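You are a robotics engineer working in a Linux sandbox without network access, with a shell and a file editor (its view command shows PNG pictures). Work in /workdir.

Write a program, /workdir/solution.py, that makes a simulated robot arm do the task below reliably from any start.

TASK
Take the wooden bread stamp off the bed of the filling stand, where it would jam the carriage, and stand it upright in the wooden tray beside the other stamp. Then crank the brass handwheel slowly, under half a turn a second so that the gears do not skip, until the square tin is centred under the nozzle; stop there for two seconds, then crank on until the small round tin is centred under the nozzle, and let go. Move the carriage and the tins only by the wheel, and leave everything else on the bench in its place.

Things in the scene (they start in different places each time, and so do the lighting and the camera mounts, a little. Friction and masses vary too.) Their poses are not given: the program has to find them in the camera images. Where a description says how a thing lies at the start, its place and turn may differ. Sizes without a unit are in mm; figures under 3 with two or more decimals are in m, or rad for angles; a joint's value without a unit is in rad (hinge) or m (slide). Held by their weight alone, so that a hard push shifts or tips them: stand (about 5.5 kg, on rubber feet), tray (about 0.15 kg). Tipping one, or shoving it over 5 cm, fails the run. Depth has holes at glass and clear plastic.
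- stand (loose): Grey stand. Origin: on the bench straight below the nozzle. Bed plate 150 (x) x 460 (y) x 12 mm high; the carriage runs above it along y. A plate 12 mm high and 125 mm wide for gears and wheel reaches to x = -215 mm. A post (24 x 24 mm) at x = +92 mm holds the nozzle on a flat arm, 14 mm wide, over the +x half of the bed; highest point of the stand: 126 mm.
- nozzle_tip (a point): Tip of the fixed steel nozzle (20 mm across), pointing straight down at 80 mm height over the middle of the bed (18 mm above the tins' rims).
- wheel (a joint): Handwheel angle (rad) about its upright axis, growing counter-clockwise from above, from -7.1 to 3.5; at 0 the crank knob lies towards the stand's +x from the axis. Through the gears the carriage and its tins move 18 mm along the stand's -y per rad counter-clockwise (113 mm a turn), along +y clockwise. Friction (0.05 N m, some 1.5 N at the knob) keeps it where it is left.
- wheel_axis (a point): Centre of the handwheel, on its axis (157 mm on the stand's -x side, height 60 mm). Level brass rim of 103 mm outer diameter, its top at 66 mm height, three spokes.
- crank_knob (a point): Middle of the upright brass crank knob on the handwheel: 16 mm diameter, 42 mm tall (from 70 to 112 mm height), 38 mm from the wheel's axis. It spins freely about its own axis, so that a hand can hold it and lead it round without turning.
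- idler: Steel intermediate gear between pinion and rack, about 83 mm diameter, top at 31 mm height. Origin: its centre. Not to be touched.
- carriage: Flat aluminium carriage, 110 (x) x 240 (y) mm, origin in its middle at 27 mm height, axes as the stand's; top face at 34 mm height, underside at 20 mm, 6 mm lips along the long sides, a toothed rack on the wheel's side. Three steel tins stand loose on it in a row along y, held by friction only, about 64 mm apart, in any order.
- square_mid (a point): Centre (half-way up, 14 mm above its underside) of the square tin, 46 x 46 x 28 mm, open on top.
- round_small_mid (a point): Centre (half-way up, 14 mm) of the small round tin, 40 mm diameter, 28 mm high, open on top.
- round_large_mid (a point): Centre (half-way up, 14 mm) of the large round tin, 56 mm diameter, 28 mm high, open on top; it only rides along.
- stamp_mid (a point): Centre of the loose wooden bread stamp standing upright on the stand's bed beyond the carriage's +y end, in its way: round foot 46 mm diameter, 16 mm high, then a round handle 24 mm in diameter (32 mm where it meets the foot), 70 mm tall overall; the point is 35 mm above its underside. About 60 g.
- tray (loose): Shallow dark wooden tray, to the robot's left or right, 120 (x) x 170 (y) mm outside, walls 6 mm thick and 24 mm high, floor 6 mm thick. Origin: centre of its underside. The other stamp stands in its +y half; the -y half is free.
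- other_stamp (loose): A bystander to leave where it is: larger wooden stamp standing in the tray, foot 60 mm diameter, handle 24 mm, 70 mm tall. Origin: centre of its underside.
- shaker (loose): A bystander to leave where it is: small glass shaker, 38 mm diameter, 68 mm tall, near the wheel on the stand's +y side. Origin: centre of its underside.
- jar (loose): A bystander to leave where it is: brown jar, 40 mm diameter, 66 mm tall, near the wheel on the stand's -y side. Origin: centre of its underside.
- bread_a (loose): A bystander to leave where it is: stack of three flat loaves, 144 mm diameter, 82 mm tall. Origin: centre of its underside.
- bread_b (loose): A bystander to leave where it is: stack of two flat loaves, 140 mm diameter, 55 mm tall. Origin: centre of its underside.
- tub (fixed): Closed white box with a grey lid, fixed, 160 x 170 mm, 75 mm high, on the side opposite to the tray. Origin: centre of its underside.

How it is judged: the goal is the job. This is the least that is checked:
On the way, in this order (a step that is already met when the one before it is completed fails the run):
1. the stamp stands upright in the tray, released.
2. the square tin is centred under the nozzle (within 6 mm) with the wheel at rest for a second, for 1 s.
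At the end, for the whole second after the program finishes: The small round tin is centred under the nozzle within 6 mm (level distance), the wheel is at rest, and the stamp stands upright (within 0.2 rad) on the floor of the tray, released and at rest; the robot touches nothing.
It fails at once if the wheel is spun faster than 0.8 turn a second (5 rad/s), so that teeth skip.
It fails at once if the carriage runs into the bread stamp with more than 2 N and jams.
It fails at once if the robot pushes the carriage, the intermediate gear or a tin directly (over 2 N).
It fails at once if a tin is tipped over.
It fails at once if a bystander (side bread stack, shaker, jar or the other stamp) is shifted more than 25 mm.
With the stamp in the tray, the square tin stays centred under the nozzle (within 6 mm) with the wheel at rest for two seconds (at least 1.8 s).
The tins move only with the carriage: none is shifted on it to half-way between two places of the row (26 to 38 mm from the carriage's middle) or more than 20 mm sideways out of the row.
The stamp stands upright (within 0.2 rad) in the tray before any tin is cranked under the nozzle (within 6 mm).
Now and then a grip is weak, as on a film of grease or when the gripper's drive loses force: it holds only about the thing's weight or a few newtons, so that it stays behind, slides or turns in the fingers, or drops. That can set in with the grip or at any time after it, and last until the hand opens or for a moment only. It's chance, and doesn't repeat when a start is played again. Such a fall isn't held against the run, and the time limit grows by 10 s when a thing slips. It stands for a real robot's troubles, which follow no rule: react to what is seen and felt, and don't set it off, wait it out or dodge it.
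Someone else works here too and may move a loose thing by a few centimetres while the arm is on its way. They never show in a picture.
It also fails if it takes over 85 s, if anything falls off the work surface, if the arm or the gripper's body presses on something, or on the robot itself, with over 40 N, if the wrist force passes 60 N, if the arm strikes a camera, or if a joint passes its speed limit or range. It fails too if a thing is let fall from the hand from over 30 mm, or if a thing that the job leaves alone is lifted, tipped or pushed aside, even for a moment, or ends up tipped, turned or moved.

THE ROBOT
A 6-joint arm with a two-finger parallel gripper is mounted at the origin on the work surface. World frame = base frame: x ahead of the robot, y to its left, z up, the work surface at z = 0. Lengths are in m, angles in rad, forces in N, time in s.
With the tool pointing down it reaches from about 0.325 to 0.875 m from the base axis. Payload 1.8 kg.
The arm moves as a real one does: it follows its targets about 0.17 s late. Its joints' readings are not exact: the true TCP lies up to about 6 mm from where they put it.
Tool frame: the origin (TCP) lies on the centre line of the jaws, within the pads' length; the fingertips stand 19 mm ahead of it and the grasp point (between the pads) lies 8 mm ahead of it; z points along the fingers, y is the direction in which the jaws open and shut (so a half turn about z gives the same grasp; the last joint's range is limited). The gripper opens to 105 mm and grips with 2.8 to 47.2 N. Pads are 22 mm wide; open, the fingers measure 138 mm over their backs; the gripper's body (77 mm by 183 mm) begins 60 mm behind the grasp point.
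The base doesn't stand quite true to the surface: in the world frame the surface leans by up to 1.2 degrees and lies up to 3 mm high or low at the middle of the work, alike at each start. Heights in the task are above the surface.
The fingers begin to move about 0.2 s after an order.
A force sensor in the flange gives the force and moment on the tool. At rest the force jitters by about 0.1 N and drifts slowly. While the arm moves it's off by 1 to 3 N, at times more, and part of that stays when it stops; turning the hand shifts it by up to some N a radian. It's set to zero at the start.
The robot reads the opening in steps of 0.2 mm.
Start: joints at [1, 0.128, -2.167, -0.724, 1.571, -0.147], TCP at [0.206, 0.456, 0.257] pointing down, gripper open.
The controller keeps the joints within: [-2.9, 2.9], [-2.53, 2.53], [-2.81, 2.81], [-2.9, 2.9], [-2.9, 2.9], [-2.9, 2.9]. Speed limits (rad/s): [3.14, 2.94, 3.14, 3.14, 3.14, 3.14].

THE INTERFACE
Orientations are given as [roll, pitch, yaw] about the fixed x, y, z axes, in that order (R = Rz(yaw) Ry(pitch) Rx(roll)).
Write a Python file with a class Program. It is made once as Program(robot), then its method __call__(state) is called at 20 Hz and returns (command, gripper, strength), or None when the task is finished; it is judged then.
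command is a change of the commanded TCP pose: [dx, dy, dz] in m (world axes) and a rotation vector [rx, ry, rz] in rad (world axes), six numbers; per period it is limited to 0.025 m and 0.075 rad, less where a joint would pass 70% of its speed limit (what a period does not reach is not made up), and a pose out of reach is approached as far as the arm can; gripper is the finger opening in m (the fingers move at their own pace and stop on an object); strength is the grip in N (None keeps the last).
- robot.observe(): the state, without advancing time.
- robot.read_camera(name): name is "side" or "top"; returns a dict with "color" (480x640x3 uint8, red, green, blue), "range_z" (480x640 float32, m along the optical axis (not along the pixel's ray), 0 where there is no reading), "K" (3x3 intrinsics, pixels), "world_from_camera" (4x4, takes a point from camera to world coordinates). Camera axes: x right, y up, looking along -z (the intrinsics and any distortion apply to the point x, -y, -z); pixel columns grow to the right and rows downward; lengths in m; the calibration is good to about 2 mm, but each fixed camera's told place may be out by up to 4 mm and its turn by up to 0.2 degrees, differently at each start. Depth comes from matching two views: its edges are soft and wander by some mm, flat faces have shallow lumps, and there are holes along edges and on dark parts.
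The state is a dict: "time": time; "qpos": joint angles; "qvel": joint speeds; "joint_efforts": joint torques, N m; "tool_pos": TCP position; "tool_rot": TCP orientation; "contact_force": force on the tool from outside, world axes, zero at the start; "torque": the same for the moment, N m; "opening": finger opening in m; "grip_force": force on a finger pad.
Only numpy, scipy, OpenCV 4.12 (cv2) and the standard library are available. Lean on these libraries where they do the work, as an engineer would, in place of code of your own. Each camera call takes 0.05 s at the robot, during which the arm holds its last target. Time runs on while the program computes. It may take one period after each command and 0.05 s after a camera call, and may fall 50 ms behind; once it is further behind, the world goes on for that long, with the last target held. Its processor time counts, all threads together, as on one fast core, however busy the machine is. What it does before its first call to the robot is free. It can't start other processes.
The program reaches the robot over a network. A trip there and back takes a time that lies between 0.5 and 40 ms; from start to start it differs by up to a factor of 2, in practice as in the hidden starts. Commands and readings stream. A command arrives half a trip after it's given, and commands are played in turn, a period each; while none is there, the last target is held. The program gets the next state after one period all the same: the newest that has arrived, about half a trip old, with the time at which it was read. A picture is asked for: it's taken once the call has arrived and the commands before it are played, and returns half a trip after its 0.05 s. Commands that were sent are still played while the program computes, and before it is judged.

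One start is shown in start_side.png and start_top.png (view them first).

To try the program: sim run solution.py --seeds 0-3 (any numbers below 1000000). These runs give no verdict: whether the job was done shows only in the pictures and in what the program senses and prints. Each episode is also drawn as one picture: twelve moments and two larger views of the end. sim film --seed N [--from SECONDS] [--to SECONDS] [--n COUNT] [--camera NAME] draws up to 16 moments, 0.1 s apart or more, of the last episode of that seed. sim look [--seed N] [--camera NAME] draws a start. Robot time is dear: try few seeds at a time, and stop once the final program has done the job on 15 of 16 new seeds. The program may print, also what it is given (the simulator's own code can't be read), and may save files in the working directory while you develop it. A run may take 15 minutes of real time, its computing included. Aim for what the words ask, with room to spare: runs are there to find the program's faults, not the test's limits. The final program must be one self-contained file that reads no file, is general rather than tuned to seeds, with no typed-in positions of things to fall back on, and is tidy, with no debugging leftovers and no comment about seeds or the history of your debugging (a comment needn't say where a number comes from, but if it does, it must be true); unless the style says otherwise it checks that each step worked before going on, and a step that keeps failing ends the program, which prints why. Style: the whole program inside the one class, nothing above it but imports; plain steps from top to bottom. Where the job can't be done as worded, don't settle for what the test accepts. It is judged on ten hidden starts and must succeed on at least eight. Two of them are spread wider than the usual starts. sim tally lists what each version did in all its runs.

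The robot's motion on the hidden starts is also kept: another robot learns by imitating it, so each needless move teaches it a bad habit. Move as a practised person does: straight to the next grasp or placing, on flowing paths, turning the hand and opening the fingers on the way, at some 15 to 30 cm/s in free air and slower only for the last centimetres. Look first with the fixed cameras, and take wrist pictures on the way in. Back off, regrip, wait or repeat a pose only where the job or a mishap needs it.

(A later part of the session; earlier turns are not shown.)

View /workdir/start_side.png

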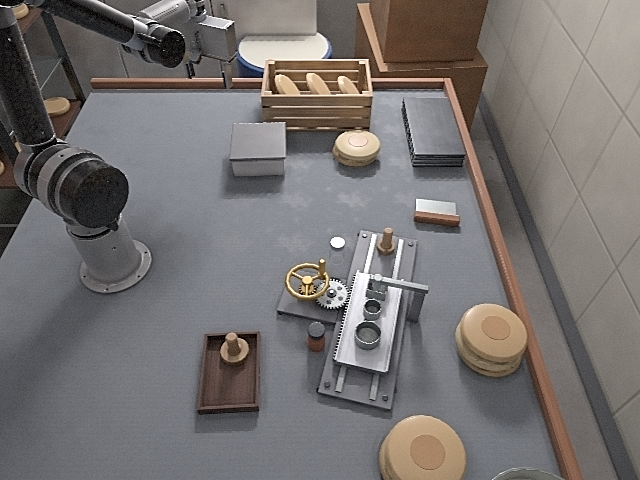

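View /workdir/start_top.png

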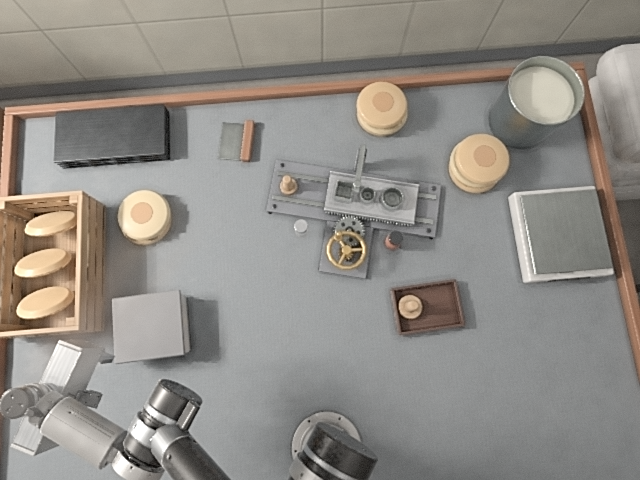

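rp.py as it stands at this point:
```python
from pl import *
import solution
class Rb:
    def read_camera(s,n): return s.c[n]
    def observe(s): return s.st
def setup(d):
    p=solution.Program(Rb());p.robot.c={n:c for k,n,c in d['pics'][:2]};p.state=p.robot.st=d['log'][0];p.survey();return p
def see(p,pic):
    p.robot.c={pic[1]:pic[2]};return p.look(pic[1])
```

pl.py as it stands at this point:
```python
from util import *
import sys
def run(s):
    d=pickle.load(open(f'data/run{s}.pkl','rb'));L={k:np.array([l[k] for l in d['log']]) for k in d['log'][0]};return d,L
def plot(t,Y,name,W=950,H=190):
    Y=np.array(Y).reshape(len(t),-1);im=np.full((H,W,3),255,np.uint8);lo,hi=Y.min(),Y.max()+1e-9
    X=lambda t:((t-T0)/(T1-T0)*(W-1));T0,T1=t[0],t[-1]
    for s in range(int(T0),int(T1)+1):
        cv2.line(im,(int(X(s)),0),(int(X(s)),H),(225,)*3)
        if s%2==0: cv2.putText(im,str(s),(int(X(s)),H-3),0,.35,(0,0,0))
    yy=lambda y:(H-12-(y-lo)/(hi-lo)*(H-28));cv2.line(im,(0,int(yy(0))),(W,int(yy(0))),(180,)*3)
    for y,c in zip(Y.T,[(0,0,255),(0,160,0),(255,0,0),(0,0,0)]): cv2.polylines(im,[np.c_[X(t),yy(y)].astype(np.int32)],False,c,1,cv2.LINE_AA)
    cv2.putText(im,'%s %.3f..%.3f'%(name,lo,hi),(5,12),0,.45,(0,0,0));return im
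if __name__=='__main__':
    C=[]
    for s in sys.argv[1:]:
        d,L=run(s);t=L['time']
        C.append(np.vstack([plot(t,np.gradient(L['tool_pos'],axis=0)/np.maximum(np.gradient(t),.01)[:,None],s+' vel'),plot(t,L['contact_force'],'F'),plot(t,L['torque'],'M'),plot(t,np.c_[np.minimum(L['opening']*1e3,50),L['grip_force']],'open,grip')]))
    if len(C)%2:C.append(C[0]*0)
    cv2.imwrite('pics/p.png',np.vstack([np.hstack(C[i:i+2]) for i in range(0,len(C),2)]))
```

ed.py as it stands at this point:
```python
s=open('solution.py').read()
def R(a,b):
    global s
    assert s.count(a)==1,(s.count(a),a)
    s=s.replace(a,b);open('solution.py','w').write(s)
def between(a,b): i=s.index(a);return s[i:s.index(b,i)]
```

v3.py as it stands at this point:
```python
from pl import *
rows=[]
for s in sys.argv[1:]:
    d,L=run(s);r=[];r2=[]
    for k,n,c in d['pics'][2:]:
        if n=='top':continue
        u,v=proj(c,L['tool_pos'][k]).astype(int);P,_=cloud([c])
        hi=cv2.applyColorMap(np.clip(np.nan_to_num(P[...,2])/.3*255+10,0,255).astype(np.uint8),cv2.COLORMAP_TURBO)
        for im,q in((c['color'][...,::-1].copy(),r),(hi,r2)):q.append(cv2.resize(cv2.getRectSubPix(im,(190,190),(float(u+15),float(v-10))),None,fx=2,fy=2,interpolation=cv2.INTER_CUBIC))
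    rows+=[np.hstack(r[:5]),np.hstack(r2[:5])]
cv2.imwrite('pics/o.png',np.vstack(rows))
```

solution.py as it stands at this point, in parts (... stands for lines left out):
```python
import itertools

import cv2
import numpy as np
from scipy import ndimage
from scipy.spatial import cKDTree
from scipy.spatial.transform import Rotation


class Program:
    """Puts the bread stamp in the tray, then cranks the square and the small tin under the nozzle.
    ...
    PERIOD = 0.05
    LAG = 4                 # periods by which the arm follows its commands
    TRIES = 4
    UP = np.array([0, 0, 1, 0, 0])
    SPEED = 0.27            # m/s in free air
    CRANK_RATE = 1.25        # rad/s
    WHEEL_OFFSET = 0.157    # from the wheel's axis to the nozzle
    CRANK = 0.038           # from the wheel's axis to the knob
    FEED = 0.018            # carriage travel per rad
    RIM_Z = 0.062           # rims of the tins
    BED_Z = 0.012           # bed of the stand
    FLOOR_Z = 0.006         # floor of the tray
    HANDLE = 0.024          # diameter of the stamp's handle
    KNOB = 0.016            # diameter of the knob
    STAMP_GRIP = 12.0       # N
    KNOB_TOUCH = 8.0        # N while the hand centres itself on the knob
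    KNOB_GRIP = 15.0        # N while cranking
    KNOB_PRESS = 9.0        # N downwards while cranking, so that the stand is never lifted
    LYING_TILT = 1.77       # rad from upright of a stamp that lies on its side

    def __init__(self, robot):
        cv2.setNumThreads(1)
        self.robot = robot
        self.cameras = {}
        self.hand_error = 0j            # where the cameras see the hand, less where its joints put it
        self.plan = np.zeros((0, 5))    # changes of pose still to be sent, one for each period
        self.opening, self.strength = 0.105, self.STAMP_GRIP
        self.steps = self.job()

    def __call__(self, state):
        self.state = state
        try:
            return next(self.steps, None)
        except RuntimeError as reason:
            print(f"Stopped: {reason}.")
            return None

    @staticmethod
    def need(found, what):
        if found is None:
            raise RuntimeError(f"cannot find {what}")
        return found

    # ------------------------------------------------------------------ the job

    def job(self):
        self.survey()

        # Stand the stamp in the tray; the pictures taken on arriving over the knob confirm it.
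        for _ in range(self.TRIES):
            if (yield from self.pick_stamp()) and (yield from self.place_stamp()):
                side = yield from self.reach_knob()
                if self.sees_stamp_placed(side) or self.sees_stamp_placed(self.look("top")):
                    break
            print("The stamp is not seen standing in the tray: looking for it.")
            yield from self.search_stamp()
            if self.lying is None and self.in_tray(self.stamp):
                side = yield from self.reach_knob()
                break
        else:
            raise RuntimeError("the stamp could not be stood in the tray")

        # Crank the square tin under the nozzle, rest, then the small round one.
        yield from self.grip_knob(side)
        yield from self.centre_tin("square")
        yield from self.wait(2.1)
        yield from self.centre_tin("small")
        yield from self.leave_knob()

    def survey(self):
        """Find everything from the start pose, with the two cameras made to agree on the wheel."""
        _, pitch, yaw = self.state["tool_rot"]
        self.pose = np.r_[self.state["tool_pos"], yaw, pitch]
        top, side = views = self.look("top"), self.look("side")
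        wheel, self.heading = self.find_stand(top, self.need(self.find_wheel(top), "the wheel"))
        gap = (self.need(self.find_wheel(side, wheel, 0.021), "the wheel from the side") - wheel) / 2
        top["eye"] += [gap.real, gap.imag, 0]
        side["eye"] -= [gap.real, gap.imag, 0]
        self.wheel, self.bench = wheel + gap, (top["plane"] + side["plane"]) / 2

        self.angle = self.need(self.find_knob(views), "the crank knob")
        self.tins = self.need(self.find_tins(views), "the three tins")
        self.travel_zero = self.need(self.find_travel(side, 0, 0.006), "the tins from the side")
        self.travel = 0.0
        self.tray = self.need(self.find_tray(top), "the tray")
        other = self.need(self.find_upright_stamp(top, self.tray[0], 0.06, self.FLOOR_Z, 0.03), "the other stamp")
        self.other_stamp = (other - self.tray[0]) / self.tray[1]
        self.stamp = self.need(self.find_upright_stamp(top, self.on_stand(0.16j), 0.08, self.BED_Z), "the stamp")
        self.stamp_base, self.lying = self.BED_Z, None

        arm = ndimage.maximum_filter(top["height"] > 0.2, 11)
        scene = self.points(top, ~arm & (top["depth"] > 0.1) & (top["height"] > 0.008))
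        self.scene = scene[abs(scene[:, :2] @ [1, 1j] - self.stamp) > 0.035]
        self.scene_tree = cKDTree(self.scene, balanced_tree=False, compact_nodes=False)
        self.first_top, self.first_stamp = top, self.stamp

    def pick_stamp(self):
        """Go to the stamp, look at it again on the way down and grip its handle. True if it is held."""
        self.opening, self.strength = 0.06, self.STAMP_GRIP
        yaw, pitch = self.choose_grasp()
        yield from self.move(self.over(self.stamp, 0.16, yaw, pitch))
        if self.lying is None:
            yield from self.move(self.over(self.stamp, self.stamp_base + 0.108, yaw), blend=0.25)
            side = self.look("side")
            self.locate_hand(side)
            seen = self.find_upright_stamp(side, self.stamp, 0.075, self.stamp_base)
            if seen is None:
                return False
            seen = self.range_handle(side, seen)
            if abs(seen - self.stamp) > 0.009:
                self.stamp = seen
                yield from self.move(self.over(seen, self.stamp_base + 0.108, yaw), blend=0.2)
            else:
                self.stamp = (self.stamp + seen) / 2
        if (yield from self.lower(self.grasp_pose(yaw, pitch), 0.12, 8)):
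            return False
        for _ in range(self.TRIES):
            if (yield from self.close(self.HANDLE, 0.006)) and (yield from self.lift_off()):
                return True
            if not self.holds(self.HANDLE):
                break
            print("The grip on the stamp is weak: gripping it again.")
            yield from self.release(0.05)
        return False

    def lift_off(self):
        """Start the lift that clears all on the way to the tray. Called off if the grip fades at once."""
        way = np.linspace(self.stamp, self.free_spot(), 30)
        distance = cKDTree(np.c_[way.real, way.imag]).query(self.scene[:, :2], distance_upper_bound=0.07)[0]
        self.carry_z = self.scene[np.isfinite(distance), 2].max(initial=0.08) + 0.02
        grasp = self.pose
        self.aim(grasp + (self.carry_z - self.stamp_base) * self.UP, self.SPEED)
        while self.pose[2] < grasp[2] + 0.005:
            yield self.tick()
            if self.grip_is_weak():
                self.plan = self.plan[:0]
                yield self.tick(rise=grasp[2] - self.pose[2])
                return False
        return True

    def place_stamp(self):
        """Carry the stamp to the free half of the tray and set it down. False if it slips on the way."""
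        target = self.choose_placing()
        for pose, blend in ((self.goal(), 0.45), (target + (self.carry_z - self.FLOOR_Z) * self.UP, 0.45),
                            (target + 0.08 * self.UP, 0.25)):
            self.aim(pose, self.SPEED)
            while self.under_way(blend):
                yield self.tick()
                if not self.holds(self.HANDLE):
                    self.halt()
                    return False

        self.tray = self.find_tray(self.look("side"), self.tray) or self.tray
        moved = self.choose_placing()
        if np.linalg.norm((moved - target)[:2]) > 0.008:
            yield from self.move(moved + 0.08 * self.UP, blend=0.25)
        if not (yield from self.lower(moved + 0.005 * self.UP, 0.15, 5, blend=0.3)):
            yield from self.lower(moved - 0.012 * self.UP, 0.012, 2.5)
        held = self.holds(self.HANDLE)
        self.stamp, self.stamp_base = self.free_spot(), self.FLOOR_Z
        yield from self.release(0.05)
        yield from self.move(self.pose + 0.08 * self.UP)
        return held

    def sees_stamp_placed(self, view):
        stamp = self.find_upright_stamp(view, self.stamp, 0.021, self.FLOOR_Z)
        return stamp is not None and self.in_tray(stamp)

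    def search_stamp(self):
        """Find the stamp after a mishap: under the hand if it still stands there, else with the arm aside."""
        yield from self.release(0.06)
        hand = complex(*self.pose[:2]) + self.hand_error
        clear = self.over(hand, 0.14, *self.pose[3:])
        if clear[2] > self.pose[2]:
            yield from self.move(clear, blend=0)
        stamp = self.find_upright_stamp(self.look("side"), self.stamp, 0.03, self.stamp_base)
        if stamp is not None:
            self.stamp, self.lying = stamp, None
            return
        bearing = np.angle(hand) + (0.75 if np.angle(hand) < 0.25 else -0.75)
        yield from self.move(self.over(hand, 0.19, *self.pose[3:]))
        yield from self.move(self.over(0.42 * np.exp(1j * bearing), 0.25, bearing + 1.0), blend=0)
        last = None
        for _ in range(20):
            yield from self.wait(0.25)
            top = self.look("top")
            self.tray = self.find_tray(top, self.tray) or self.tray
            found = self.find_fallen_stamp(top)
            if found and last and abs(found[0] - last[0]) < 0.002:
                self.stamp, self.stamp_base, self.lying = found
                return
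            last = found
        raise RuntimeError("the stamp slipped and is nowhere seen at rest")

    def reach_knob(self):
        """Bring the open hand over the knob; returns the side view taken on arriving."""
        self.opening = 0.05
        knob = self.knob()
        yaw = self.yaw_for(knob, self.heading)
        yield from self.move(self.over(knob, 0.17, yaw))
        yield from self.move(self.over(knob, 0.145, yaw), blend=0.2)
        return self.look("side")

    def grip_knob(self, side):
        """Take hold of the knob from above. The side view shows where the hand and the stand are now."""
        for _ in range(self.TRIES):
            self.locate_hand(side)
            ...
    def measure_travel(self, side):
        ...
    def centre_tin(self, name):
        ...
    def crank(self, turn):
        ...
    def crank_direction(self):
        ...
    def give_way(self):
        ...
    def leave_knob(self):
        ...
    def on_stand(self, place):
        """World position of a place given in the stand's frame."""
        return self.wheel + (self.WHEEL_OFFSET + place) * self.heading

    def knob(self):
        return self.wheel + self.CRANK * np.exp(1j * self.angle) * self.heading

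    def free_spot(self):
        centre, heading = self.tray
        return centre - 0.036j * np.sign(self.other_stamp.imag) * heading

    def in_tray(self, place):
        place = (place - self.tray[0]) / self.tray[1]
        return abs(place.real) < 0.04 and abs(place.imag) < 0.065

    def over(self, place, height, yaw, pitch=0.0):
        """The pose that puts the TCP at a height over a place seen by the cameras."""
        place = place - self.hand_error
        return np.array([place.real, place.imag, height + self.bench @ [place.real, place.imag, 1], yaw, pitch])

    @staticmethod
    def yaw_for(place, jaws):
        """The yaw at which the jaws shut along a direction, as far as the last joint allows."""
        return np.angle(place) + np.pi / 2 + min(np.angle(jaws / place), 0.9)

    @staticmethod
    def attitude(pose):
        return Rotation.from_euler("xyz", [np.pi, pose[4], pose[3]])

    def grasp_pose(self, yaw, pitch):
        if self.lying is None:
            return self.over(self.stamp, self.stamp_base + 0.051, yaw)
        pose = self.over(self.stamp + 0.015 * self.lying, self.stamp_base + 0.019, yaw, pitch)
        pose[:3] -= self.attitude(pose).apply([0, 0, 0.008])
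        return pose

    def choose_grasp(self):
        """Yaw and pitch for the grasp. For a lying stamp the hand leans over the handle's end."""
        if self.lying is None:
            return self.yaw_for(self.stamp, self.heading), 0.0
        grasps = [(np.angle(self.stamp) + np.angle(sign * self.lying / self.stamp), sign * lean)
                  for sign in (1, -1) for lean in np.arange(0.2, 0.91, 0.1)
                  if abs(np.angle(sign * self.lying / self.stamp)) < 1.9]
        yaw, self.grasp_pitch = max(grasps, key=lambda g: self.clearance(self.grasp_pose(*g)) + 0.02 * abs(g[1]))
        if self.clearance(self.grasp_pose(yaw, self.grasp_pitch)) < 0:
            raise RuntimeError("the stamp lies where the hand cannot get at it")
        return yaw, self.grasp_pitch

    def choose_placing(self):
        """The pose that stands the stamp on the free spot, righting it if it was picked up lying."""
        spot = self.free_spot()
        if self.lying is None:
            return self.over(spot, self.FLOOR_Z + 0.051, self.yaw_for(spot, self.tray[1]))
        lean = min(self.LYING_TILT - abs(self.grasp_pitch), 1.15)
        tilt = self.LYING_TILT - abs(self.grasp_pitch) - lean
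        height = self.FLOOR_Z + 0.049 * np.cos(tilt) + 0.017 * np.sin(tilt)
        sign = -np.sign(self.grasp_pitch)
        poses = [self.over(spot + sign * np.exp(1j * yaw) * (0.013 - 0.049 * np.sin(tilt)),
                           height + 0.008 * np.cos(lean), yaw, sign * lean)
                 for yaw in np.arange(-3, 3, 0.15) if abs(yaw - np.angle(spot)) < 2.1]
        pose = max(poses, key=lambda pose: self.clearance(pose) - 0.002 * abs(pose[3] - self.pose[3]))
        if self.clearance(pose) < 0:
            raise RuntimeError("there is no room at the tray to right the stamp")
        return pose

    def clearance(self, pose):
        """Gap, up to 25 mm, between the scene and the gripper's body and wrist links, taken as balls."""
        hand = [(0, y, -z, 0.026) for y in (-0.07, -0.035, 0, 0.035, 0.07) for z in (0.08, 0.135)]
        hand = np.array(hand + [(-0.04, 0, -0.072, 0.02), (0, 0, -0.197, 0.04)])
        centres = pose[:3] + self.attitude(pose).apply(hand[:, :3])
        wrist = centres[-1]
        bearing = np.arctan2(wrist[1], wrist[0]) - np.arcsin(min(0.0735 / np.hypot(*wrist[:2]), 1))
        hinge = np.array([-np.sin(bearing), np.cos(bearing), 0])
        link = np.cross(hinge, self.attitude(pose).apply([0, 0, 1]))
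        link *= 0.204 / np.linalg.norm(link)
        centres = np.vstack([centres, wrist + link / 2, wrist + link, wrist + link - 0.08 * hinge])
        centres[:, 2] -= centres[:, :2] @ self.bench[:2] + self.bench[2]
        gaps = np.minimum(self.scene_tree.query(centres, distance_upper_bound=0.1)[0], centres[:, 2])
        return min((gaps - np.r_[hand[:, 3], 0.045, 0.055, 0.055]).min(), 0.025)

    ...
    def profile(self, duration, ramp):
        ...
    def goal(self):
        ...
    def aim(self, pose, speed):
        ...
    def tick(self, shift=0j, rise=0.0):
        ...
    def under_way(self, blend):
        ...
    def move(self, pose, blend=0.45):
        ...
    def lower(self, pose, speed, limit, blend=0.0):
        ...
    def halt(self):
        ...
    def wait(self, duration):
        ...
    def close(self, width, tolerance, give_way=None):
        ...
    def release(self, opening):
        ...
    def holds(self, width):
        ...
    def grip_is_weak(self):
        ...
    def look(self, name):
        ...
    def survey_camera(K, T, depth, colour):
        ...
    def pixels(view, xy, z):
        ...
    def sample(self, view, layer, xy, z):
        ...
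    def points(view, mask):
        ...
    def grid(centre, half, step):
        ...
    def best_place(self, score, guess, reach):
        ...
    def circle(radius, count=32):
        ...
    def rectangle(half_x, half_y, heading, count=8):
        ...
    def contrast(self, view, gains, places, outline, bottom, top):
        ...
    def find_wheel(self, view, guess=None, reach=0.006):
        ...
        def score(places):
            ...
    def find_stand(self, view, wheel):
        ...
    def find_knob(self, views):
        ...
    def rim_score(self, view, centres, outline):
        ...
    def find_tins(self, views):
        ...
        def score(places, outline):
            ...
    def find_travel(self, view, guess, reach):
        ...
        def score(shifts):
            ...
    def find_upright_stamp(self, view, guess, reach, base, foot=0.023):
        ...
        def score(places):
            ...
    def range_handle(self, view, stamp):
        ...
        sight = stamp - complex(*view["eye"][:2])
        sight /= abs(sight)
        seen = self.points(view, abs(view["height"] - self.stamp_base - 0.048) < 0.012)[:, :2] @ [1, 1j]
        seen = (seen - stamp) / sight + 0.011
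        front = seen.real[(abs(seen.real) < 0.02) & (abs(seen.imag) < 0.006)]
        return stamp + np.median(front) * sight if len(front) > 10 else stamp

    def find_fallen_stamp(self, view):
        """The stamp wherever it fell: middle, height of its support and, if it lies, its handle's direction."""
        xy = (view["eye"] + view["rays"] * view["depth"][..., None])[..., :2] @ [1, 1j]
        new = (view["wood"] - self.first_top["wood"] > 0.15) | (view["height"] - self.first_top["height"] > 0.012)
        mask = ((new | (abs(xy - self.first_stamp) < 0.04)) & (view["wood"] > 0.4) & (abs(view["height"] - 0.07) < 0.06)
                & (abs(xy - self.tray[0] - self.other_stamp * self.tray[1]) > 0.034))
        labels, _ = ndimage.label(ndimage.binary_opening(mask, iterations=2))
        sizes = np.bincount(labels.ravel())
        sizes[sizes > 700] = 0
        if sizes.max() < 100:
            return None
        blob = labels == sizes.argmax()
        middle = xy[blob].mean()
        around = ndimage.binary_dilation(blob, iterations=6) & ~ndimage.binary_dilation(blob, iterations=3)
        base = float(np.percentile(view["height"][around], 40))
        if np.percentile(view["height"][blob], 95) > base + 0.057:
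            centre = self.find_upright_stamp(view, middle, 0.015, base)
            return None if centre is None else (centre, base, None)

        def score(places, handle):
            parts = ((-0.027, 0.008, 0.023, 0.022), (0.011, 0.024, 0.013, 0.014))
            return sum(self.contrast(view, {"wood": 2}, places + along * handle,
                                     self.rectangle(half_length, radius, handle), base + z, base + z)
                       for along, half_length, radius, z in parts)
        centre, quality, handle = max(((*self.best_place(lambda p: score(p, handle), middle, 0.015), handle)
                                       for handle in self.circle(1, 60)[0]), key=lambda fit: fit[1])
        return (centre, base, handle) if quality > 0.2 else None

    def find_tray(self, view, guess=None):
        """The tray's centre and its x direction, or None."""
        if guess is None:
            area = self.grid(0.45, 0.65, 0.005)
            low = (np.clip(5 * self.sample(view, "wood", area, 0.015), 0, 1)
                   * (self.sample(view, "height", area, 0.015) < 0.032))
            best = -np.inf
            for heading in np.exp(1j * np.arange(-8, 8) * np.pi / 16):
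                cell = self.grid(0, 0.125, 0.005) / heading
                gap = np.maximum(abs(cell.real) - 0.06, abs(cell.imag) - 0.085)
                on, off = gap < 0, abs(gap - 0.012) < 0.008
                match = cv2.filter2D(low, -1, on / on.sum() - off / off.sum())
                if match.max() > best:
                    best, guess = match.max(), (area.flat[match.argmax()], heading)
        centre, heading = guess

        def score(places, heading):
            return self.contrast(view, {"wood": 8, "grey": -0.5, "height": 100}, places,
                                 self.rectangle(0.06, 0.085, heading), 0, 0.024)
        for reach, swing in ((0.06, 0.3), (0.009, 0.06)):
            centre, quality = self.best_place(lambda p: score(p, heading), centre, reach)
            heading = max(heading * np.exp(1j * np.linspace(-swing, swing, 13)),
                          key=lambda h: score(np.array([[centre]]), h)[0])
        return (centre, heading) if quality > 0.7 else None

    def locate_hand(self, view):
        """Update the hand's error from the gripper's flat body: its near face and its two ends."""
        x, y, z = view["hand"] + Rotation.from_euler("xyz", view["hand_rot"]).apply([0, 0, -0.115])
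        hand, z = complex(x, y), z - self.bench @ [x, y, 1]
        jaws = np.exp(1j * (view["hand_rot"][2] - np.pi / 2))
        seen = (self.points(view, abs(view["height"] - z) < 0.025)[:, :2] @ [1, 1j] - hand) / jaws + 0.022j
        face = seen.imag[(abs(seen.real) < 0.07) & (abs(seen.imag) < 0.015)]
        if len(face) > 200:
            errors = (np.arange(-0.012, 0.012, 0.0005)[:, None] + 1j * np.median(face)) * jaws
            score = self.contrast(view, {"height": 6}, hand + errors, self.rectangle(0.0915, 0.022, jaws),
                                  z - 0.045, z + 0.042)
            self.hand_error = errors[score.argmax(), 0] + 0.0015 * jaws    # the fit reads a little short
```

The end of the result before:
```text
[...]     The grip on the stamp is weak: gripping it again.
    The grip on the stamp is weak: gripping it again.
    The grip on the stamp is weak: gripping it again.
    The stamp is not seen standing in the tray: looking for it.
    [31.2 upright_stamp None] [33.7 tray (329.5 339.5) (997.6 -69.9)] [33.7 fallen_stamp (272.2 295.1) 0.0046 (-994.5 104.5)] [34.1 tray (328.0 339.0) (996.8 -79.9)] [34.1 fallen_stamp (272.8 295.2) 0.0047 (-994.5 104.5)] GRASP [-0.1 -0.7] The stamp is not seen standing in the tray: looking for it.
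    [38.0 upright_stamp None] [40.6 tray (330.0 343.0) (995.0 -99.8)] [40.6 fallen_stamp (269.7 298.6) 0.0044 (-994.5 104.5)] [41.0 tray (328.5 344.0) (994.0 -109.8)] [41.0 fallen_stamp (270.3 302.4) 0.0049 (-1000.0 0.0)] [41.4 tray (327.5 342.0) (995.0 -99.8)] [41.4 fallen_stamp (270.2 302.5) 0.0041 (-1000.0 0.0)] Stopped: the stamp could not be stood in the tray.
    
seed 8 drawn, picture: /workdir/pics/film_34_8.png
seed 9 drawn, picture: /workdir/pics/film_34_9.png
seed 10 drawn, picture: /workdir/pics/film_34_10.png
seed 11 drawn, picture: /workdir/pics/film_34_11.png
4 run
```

```bash
cd /workdir; cat > v13.py <<'E'
from rp import *
rows=[]
for s in sys.argv[1:]:
    d,L=run(s);p=setup(d);r=[];last=(-9,'')
    for k,n,c in d['pics'][3:]:
        if L['time'][k]-last[0]<1.5 and n==last[1]:continue
        last=(L['time'][k],n)
        u,v=proj(c,np.array([p.tray[0].real,p.tray[0].imag,.04]))
        im=cv2.resize(cv2.getRectSubPix(c['color'][...,::-1].copy(),(120,120),(u,v)),(320,320),interpolation=cv2.INTER_CUBIC);cv2.putText(im,'%s %.1f'%(s,last[0]),(5,18),0,.6,(0,255,255));r.append(im)
    r=r[:5]+r[-1:];r+=[r[0]*0]*(6-len(r));rows.append(np.hstack(r))
cv2.imwrite('pics/o.png',np.vstack(rows))
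E
python3 v13.py 8 9 10 11; python3 pl.py 8 9 10 11
```

View /workdir/pics/o.png

View /workdir/pics/p.png

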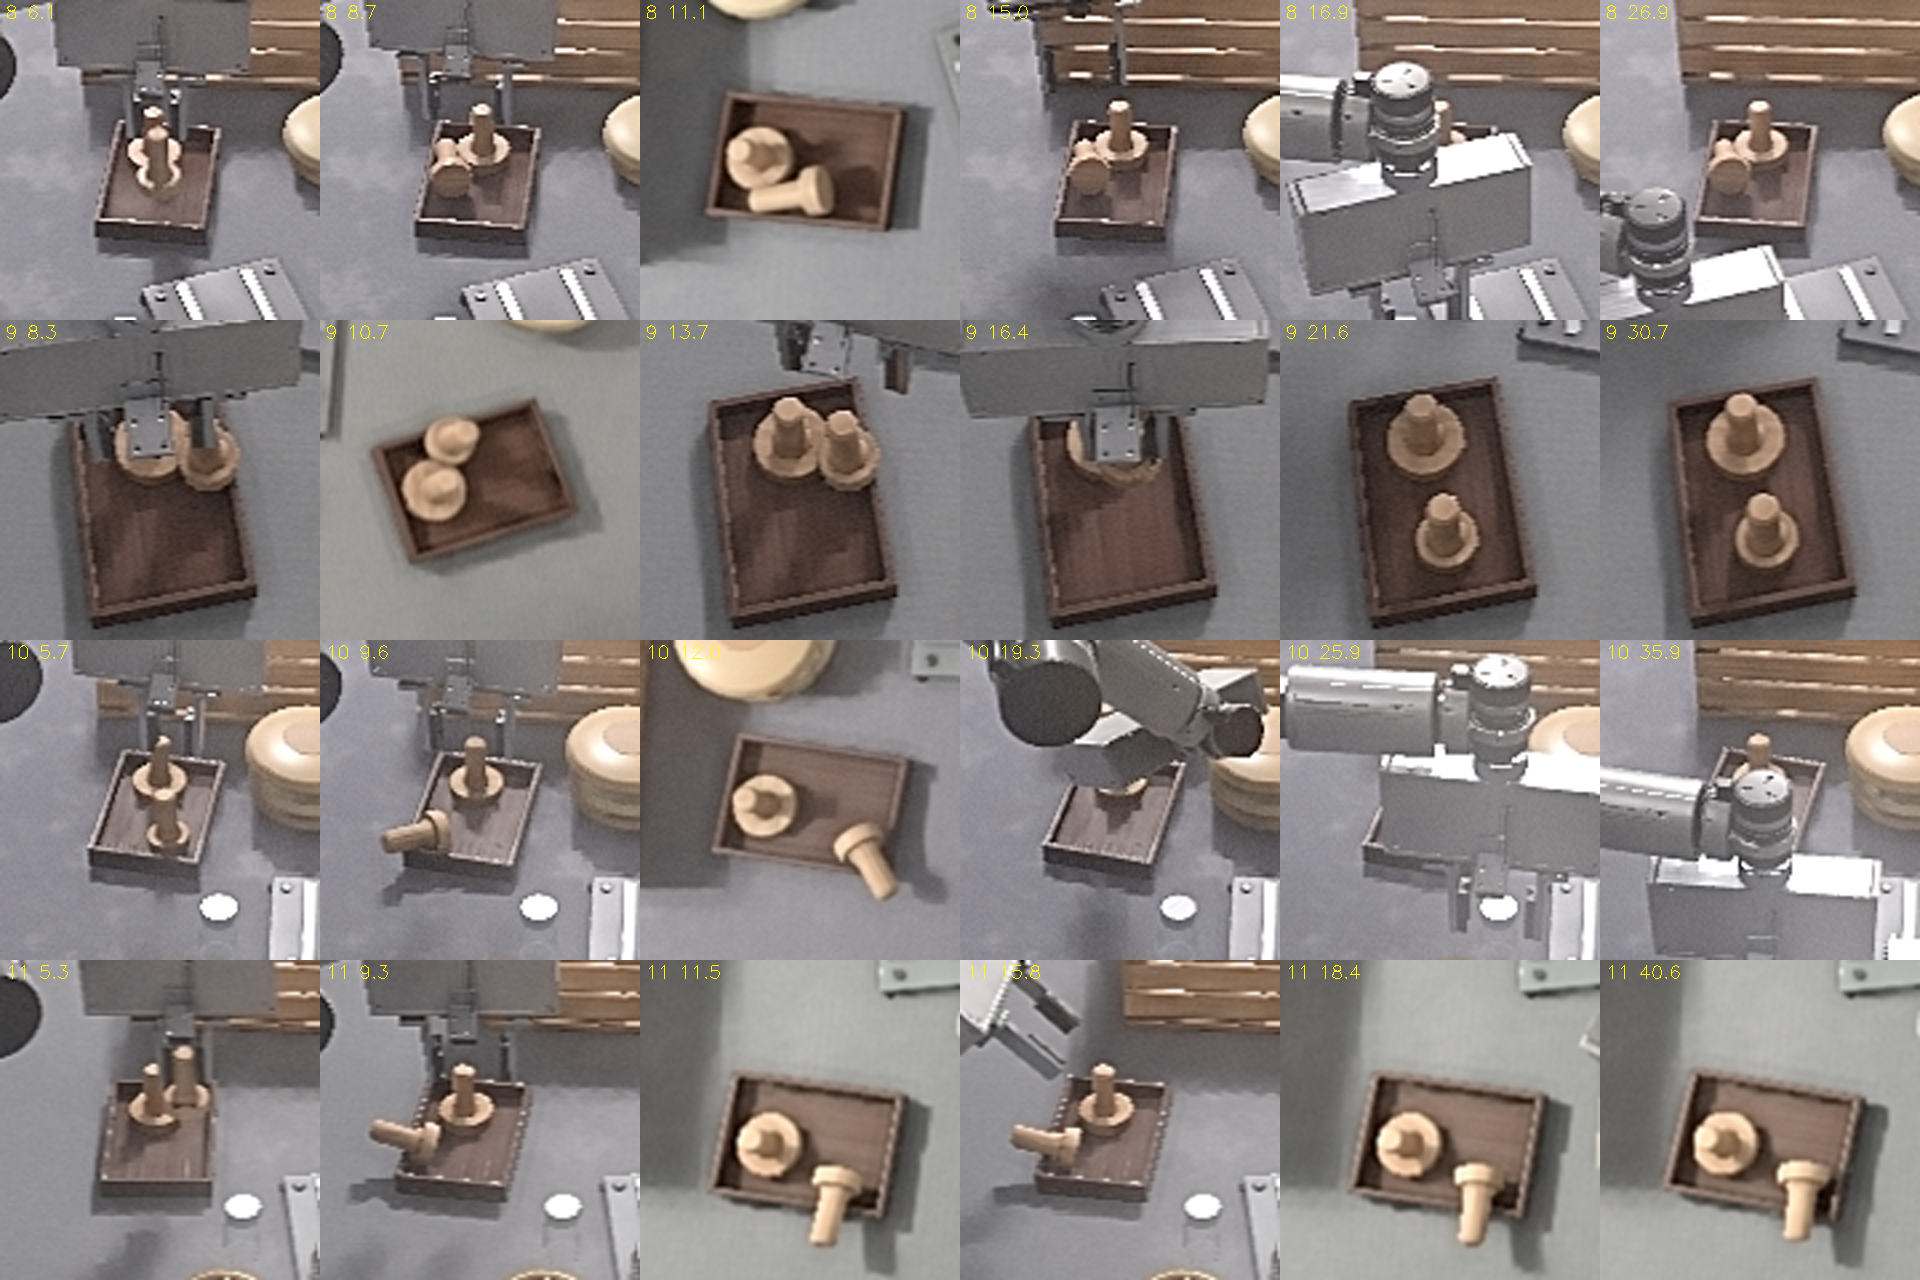

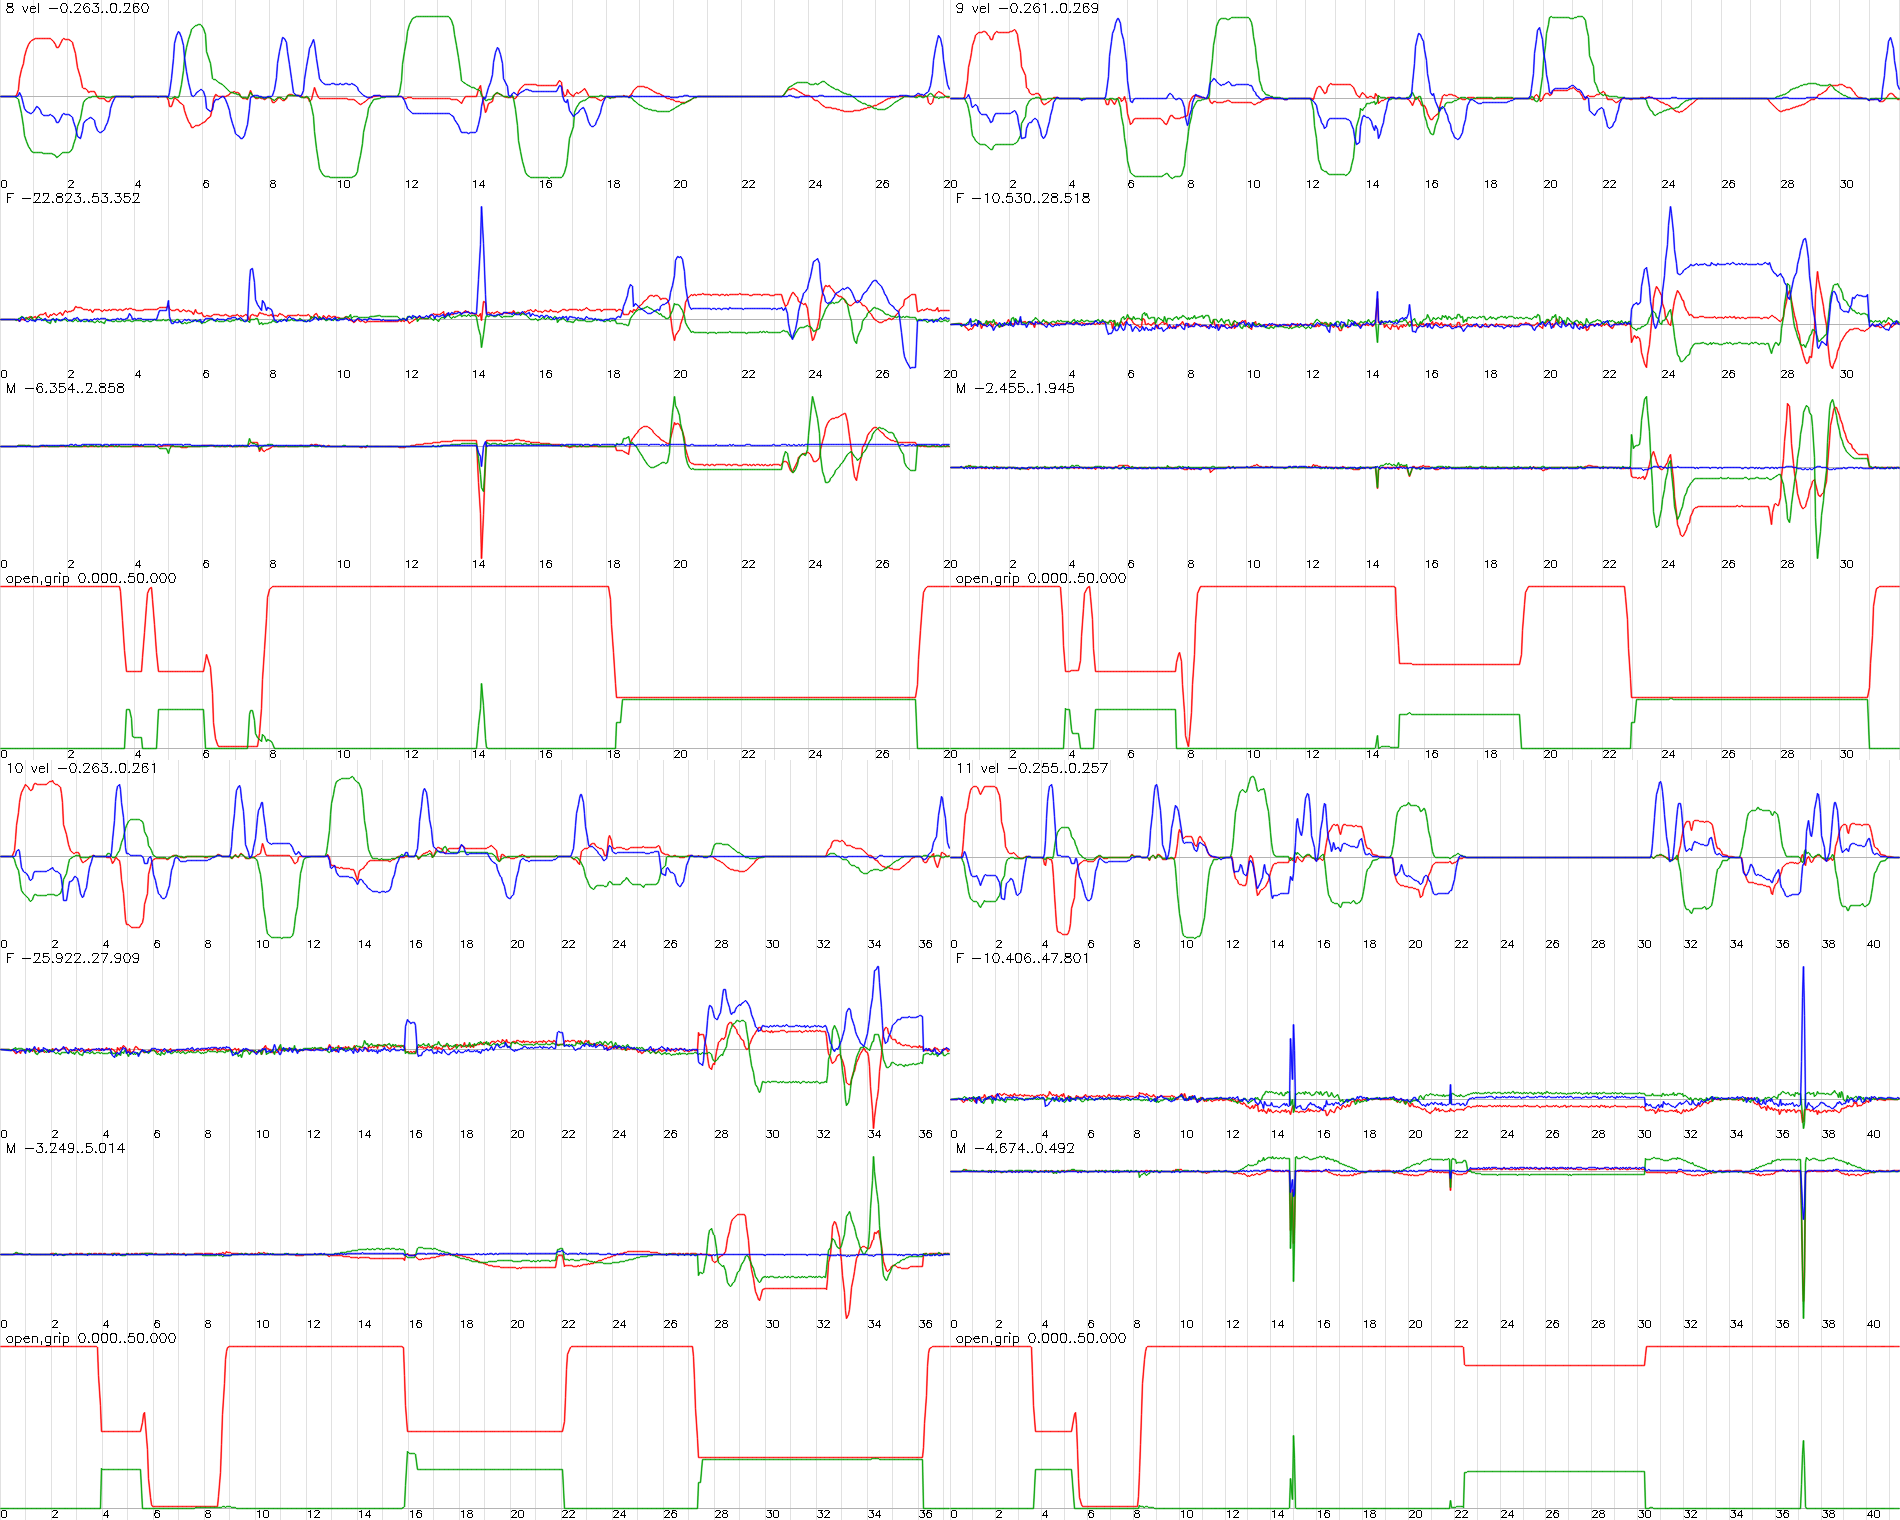

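```bash
cd /workdir; python3 - <<'E'
import ed
from ed import R,between
R(between('    def find_fallen_stamp','    def find_tray'),'''    def find_fallen_stamp(self, views):
        """Middle and axis (foot to handle) of the stamp however it lies, fitted to newly seen wood; or None."""
        clouds = []
        for view, first in zip(views, self.first_views):
            xy = (view["eye"] + view["rays"] * view["depth"][..., None])[..., :2] @ [1, 1j]
            new = (view["height"] - first["height"] > 0.01) | (abs(xy - self.first_stamp) < 0.04)
            mask = (new & (view["wood"] > 0.45) & (abs(view["height"] - 0.072) < 0.058)
                    & (abs(xy - self.in_world(self.other_stamp)) > 0.034))
            labels = ndimage.label(ndimage.binary_opening(mask, iterations=2))[0]
            sizes = np.bincount(labels.ravel())
            clouds.append([self.points(view, labels == i) for i in np.flatnonzero((sizes > 80) & (sizes < 900))])
        if not clouds[0]:
            return None
        cloud = max(clouds[0], key=len)
        cloud = np.vstack([cloud] + [c for c in clouds[1] if np.linalg.norm(c.mean(0) - cloud.mean(0)) < 0.03])

        def axis(tilt, bearing):
            return np.array([np.sin(tilt) * np.cos(bearing), np.sin(tilt) * np.sin(bearing), np.cos(tilt)])

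        def distances(fit):
            along = (cloud - fit[:3]) @ axis(*fit[3:])
            out = np.linalg.norm(cloud - fit[:3] - np.outer(along, axis(*fit[3:])), axis=1)
            parts = np.array([[abs(along + 0.027) - 0.008, out - 0.023],
                              [abs(along) - 0.035, out - np.interp(along, [-0.019, -0.005], [0.016, 0.012])]])
            return (np.linalg.norm(np.maximum(parts, 0), axis=1) + np.minimum(parts.max(1), 0)).min(0)
        best = min((optimize.least_squares(distances, [*(cloud.mean(0) - [0, 0, 0.008]), tilt, bearing], loss="soft_l1",
                                           f_scale=0.002, x_scale=[0.03, 0.03, 0.03, 1, 1], max_nfev=20)
                    for tilt in (0.5, 1.6) for bearing in range(6)), key=lambda result: result.cost)
        return (best.x[:3], axis(*best.x[3:])) if np.median(abs(best.fun)) < 0.003 else None

''')
R('from scipy import ndimage','from scipy import ndimage, optimize')
R(between('        arm = ndimage.maximum_filter','    def pick_stamp'),'''        self.first_views, self.first_stamp = views, self.stamp
        self.map_scene(top, self.stamp)

    def map_scene(self, top, stamp):
        """Keep the points of all that stands on the bench, but for the arm and the stamp."""
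        xy = (top["eye"] + top["rays"] * top["depth"][..., None])[..., :2] @ [1, 1j]
        arm = ndimage.maximum_filter(top["height"] > 0.2, 11)
        stamp = ndimage.maximum_filter((abs(xy - stamp) < 0.042) & (top["wood"] > 0.45)
                                       & (abs(xy - self.in_world(self.other_stamp)) > 0.034), 7)
        scene = self.points(top, ~arm & ~stamp & (top["depth"] > 0.1) & (top["height"] > 0.01))
        self.scene = cKDTree(scene, balanced_tree=False, compact_nodes=False)

''')
R('self.scene_tree.query','self.scene.query')
R('query(self.scene[:, :2]','query(self.scene.data[:, :2]');R('self.scene[np.isf','self.scene.data[np.isf')
R('        self.stamp_base, self.lying = self.BED_Z, None\n\n','        self.stamp_base, self.tipped = self.BED_Z, None\n')
R(between('    def free_spot','    def in_tray'),'''    def in_world(self, place):
        """World position of a place given in the tray's frame."""
        return self.tray[0] + place * self.tray[1]

    def free_spot(self):
        return self.in_world(-0.036j * np.sign(self.other_stamp.imag))

''')
R(between('    def in_tray','    def over'),'''    def in_tray(self, stamp):
        """Whether a stamp there stands on the tray's floor, clear of the other one."""
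        place = (stamp - self.tray[0]) / self.tray[1]
        return abs(place.real) < 0.034 and abs(place.imag) < 0.059 and abs(place - self.other_stamp) > 0.05

''')
R(between('    def place_stamp','    def reach_knob'),'''    def place_stamp(self):
        """Set the stamp down in the tray and rise clear of it. False, stopping at once, if it slips out."""
        for command in self.carry_stamp():
            yield command
            if not self.holds(self.HANDLE):
                self.halt()
                return False
        self.stamp, self.stamp_base = self.free_spot(), self.FLOOR_Z
        yield from self.release(0.05)
        yield from self.move(self.pose + 0.08 * self.UP)
        return True

    def carry_stamp(self):
        """Over to the tray's free half, another look at the tray, and down until the floor is felt."""
        target = self.choose_placing()
        yield from self.move(self.goal())
        yield from self.move(target + (self.carry_z - self.FLOOR_Z) * self.UP)
        yield from self.move(target + 0.08 * self.UP, blend=0.25)
        self.tray = self.find_tray(self.look("side"), self.tray) or self.tray
        planned, target = target, self.choose_placing()
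        if np.linalg.norm((target - planned)[:2]) > 0.01:
            yield from self.move(target + 0.08 * self.UP, blend=0.25)
        if not (yield from self.lower(target + 0.005 * self.UP, 0.15, 5, blend=0.3)):
            yield from self.lower(target - 0.02 * self.UP, 0.012, 2.5)

    def sees_stamp_placed(self, view):
        stamp = self.find_upright_stamp(view, self.stamp, 0.021, self.FLOOR_Z)
        return stamp is not None and self.in_tray(stamp)

    def search_stamp(self):
        """Find the stamp after a mishap: under the hand if it stayed on the bed, else with the arm aside."""
        hand = complex(*self.goal()[:2]) + self.hand_error
        if self.holds(self.HANDLE):
            yield from self.release(0.05)
        clear = self.over(hand, 0.14, *self.goal()[3:])
        yield from self.move(clear if clear[2] > self.goal()[2] else self.goal(), blend=0)
        self.opening = 0.06
        stamp = self.find_upright_stamp(self.look("side"), self.first_stamp, 0.06, self.BED_Z)
        if stamp is not None:
            self.stamp, self.stamp_base, self.tipped = stamp, self.BED_Z, None
            return
        bearing = np.angle(hand) + (0.75 if np.angle(hand) < 0.25 else -0.75)
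        yield from self.move(self.over(hand, 0.19, *self.pose[3:]))
        yield from self.move(self.over(0.42 * np.exp(1j * bearing), 0.25, bearing + 1.0), blend=0)
        found = None
        for _ in range(12):
            yield from self.wait(0.25)
            views = self.look("top"), self.look("side")
            self.tray = self.find_tray(views[0], self.tray) or self.tray
            last, found = found, self.find_fallen_stamp(views)
            if found and last and np.linalg.norm(found[0] - last[0]) < 0.003:
                break
        else:
            raise RuntimeError("the stamp is nowhere seen at rest")
        middle, axis = found
        handle = middle + 0.015 * axis
        self.stamp = complex(*handle[:2])
        self.stamp_base = middle[2] - 0.027 * axis[2] - 0.008 * abs(axis[2]) - 0.023 * np.hypot(*axis[:2])
        self.tipped = None if axis[2] > 0.97 else (np.arccos(axis[2]), complex(*axis[:2]), handle[2])
        self.map_scene(views[0], complex(*middle[:2]))

''')
R(between('    def grasp_pose','        height = self.FLOOR_Z + 0.049'),'''    def grasp_pose(self, yaw, pitch):
        if self.tipped is None:
            return self.over(self.stamp, self.stamp_base + 0.051, yaw)
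        pose = self.over(self.stamp, max(self.tipped[2], self.stamp_base + 0.018), yaw, pitch)
        pose[:3] -= self.attitude(pose).apply([0, 0, 0.008])
        return pose

    def choose_grasp(self):
        """Yaw and pitch for a grasp with room for the hand. Over a tipped stamp it leans as the handle does."""
        if self.tipped is None:
            yaws = self.yaw_for(self.stamp, self.heading) - np.arange(0, 3, 0.3)
            return max(yaws, key=lambda yaw: min(self.clearance(self.grasp_pose(yaw, 0)), 0.008)), 0.0
        tilt, handle, _ = self.tipped
        grasps = [(np.angle(self.stamp) + np.angle(sign * handle / self.stamp), sign * lean)
                  for sign in (1, -1) for lean in np.arange(0.2, min(tilt, 0.95), 0.1)
                  if abs(np.angle(sign * handle / self.stamp)) < 1.9]
        grasp = max(grasps, key=lambda grasp: self.clearance(self.grasp_pose(*grasp)) + 0.02 * abs(grasp[1]))
        if self.clearance(self.grasp_pose(*grasp)) < 0:
            raise RuntimeError("the stamp lies where the hand cannot get at it")
        return grasp

    def choose_placing(self):
        """The pose that stands the stamp on the free spot, righting it if it was picked up tipped."""
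        spot = self.free_spot()
        if self.tipped is None:
            return self.over(spot, self.FLOOR_Z + 0.051, self.yaw_for(spot, self.tray[1]))
        lean = min(self.tipped[0] - abs(self.grasp_pitch), 1.1)
        tilt = self.tipped[0] - abs(self.grasp_pitch) - lean
''')
R(between('    LYING_TILT','\n    def __init__'),'')
R('yaw, pitch = self.choose_grasp()','yaw, self.grasp_pitch = self.choose_grasp()')
R('self.over(self.stamp, 0.16, yaw, pitch)','self.over(self.stamp, 0.16, yaw, self.grasp_pitch)')
R('''        if (yield from self.lower(self.grasp_pose(yaw, pitch), 0.12, 8)):
            return False
''','''            if (yield from self.lower(self.grasp_pose(yaw, 0), 0.11, 8)):
                return False
        else:
            self.opening, grasp = 0.042, self.grasp_pose(yaw, self.grasp_pitch)
            if (yield from self.lower(grasp + 0.035 * self.UP, 0.11, 8)):
                return False
            yield from self.lower(grasp, 0.025, 5)
''')
R('''            if not self.holds(self.HANDLE):
                break
            print(''','''            if abs(self.state["opening"] - self.HANDLE) > 0.004:
                break
            print(''')
R("the gripper's body and wrist links, taken as balls","the fingertips, body and wrist links, taken as balls")
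R('hand = np.array(hand + [(-0.04,','hand = np.array(hand + [(0, -0.03, 0.008, 0), (0, 0.03, 0.008, 0), (-0.04,')
R('if len(face) > 200:','if len(face) > 200 and jaws.real > 0.5:')
R('''        self.opening, self.strength = 0.105''','''        self.tipped = None              # for a tipped stamp: its tilt, its handle's direction and height
        self.opening, self.strength = 0.105''')
R('        self.stamp_base, self.tipped = self.BED_Z, None\n        self.first','        self.stamp_base = self.BED_Z\n        self.first')
R('''    @staticmethod
    def grid(''','''    @staticmethod
    def places(view):
        """The level place of every pixel."""
        p = view["eye"][:2] + view["rays"][..., :2] * view["depth"][..., None]
        return p[..., 0] + 1j * p[..., 1]

    @staticmethod
    def grid(''')
R('(view["eye"] + view["rays"] * view["depth"][..., None])[..., :2] @ [1, 1j]','self.places(view)')
R('(top["eye"] + top["rays"] * top["depth"][..., None])[..., :2] @ [1, 1j]','self.places(top)')
open('solution.py','w').write(ed.s.replace('self.lying','self.tipped').replace('in_world','on_tray'))
E
cat > v14.py <<'E'
from rp import *
import time
ims=[]
for s,tt,ts in(('8',11.1,8.7),('9',10.7,13.7),('10',12,9.6),('11',11.5,9.3),('9',0,0),('7',0,0)):
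    d,L=run(s);p=setup(d)
    pk=lambda n,t:min((x for x in d['pics'] if x[1]==n),key=lambda x:abs(L['time'][x[0]]-t))
    P=[pk('top',tt),pk('side',ts)];V=[see(p,x) for x in P];p.tray=p.find_tray(V[0],p.tray);t=time.time()
    m,a=p.find_fallen_stamp(V);print(s,m,np.arccos(a[2]),m[2]-.027*a[2]-.008*abs(a[2])-.023*np.hypot(*a[:2]),time.time()-t,p.choose_grasp()[0]-np.angle(p.heading),p.clearance(p.grasp_pose(*p.choose_grasp())))
    e=np.cross(a,[1,.3,0]);e/=np.linalg.norm(e);f=np.cross(a,e);c=p.circle(1)[0];r=[]
    for x,v in zip(P,V):
        u0,v0=[int(q[0,0]) for q in p.pixels(v,np.array([complex(*m[:2])]),m[2])]
        im=cv2.resize(x[2]['color'][v0-25:v0+25,u0-25:u0+25,::-1],None,fx=6,fy=6,interpolation=cv2.INTER_CUBIC)
        for rad,z in((.023,-.035),(.023,-.019),(.012,.035)):
            Q=m+z*a+rad*(np.outer(c.real,e)+np.outer(c.imag,f));U,W=p.pixels(v,Q[:,0]+1j*Q[:,1],Q[:,2])
            for A,B in zip(U[0],W[0]):cv2.circle(im,(int((A-u0+25.5)*6),int((B-v0+25.5)*6)),1,(255,0,0),-1)
        r.append(im)
    ims.append(np.vstack(r))
cv2.imwrite('pics/o.png',np.hstack(ims))
E
python3 v14.py
```

View /workdir/pics/o.png

```text
8 [0.3946 0.3709 0.0301] 1.4802793073710365 0.004071700595702537 0.15428662300109863 1.5707963267948966 0.025
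9 [ 0.4713 -0.3162  0.0567] 0.0548920995407999 0.02047516775305177 0.13022971153259277 1.5707963267948968 0.025
10 [0.3605 0.3037 0.0335] 1.40138462341171 0.004935758043096226 0.13385391235351562 1.5707963267948968 0.025
11 [0.2672 0.3048 0.0364] 1.3215409891167782 0.005517365613002135 0.11754631996154785 1.5707963267948968 0.025
9 [0.5942 0.1791 0.046 ] 0.0613752570359161 0.009605868033683011 0.11535811424255371 1.5707963267948968 0.025
7 [0.5394 0.3057 0.0456] 0.030140392497909254 0.009899918985382618 0.12981677055358887 1.5707963267948966 0.025
```

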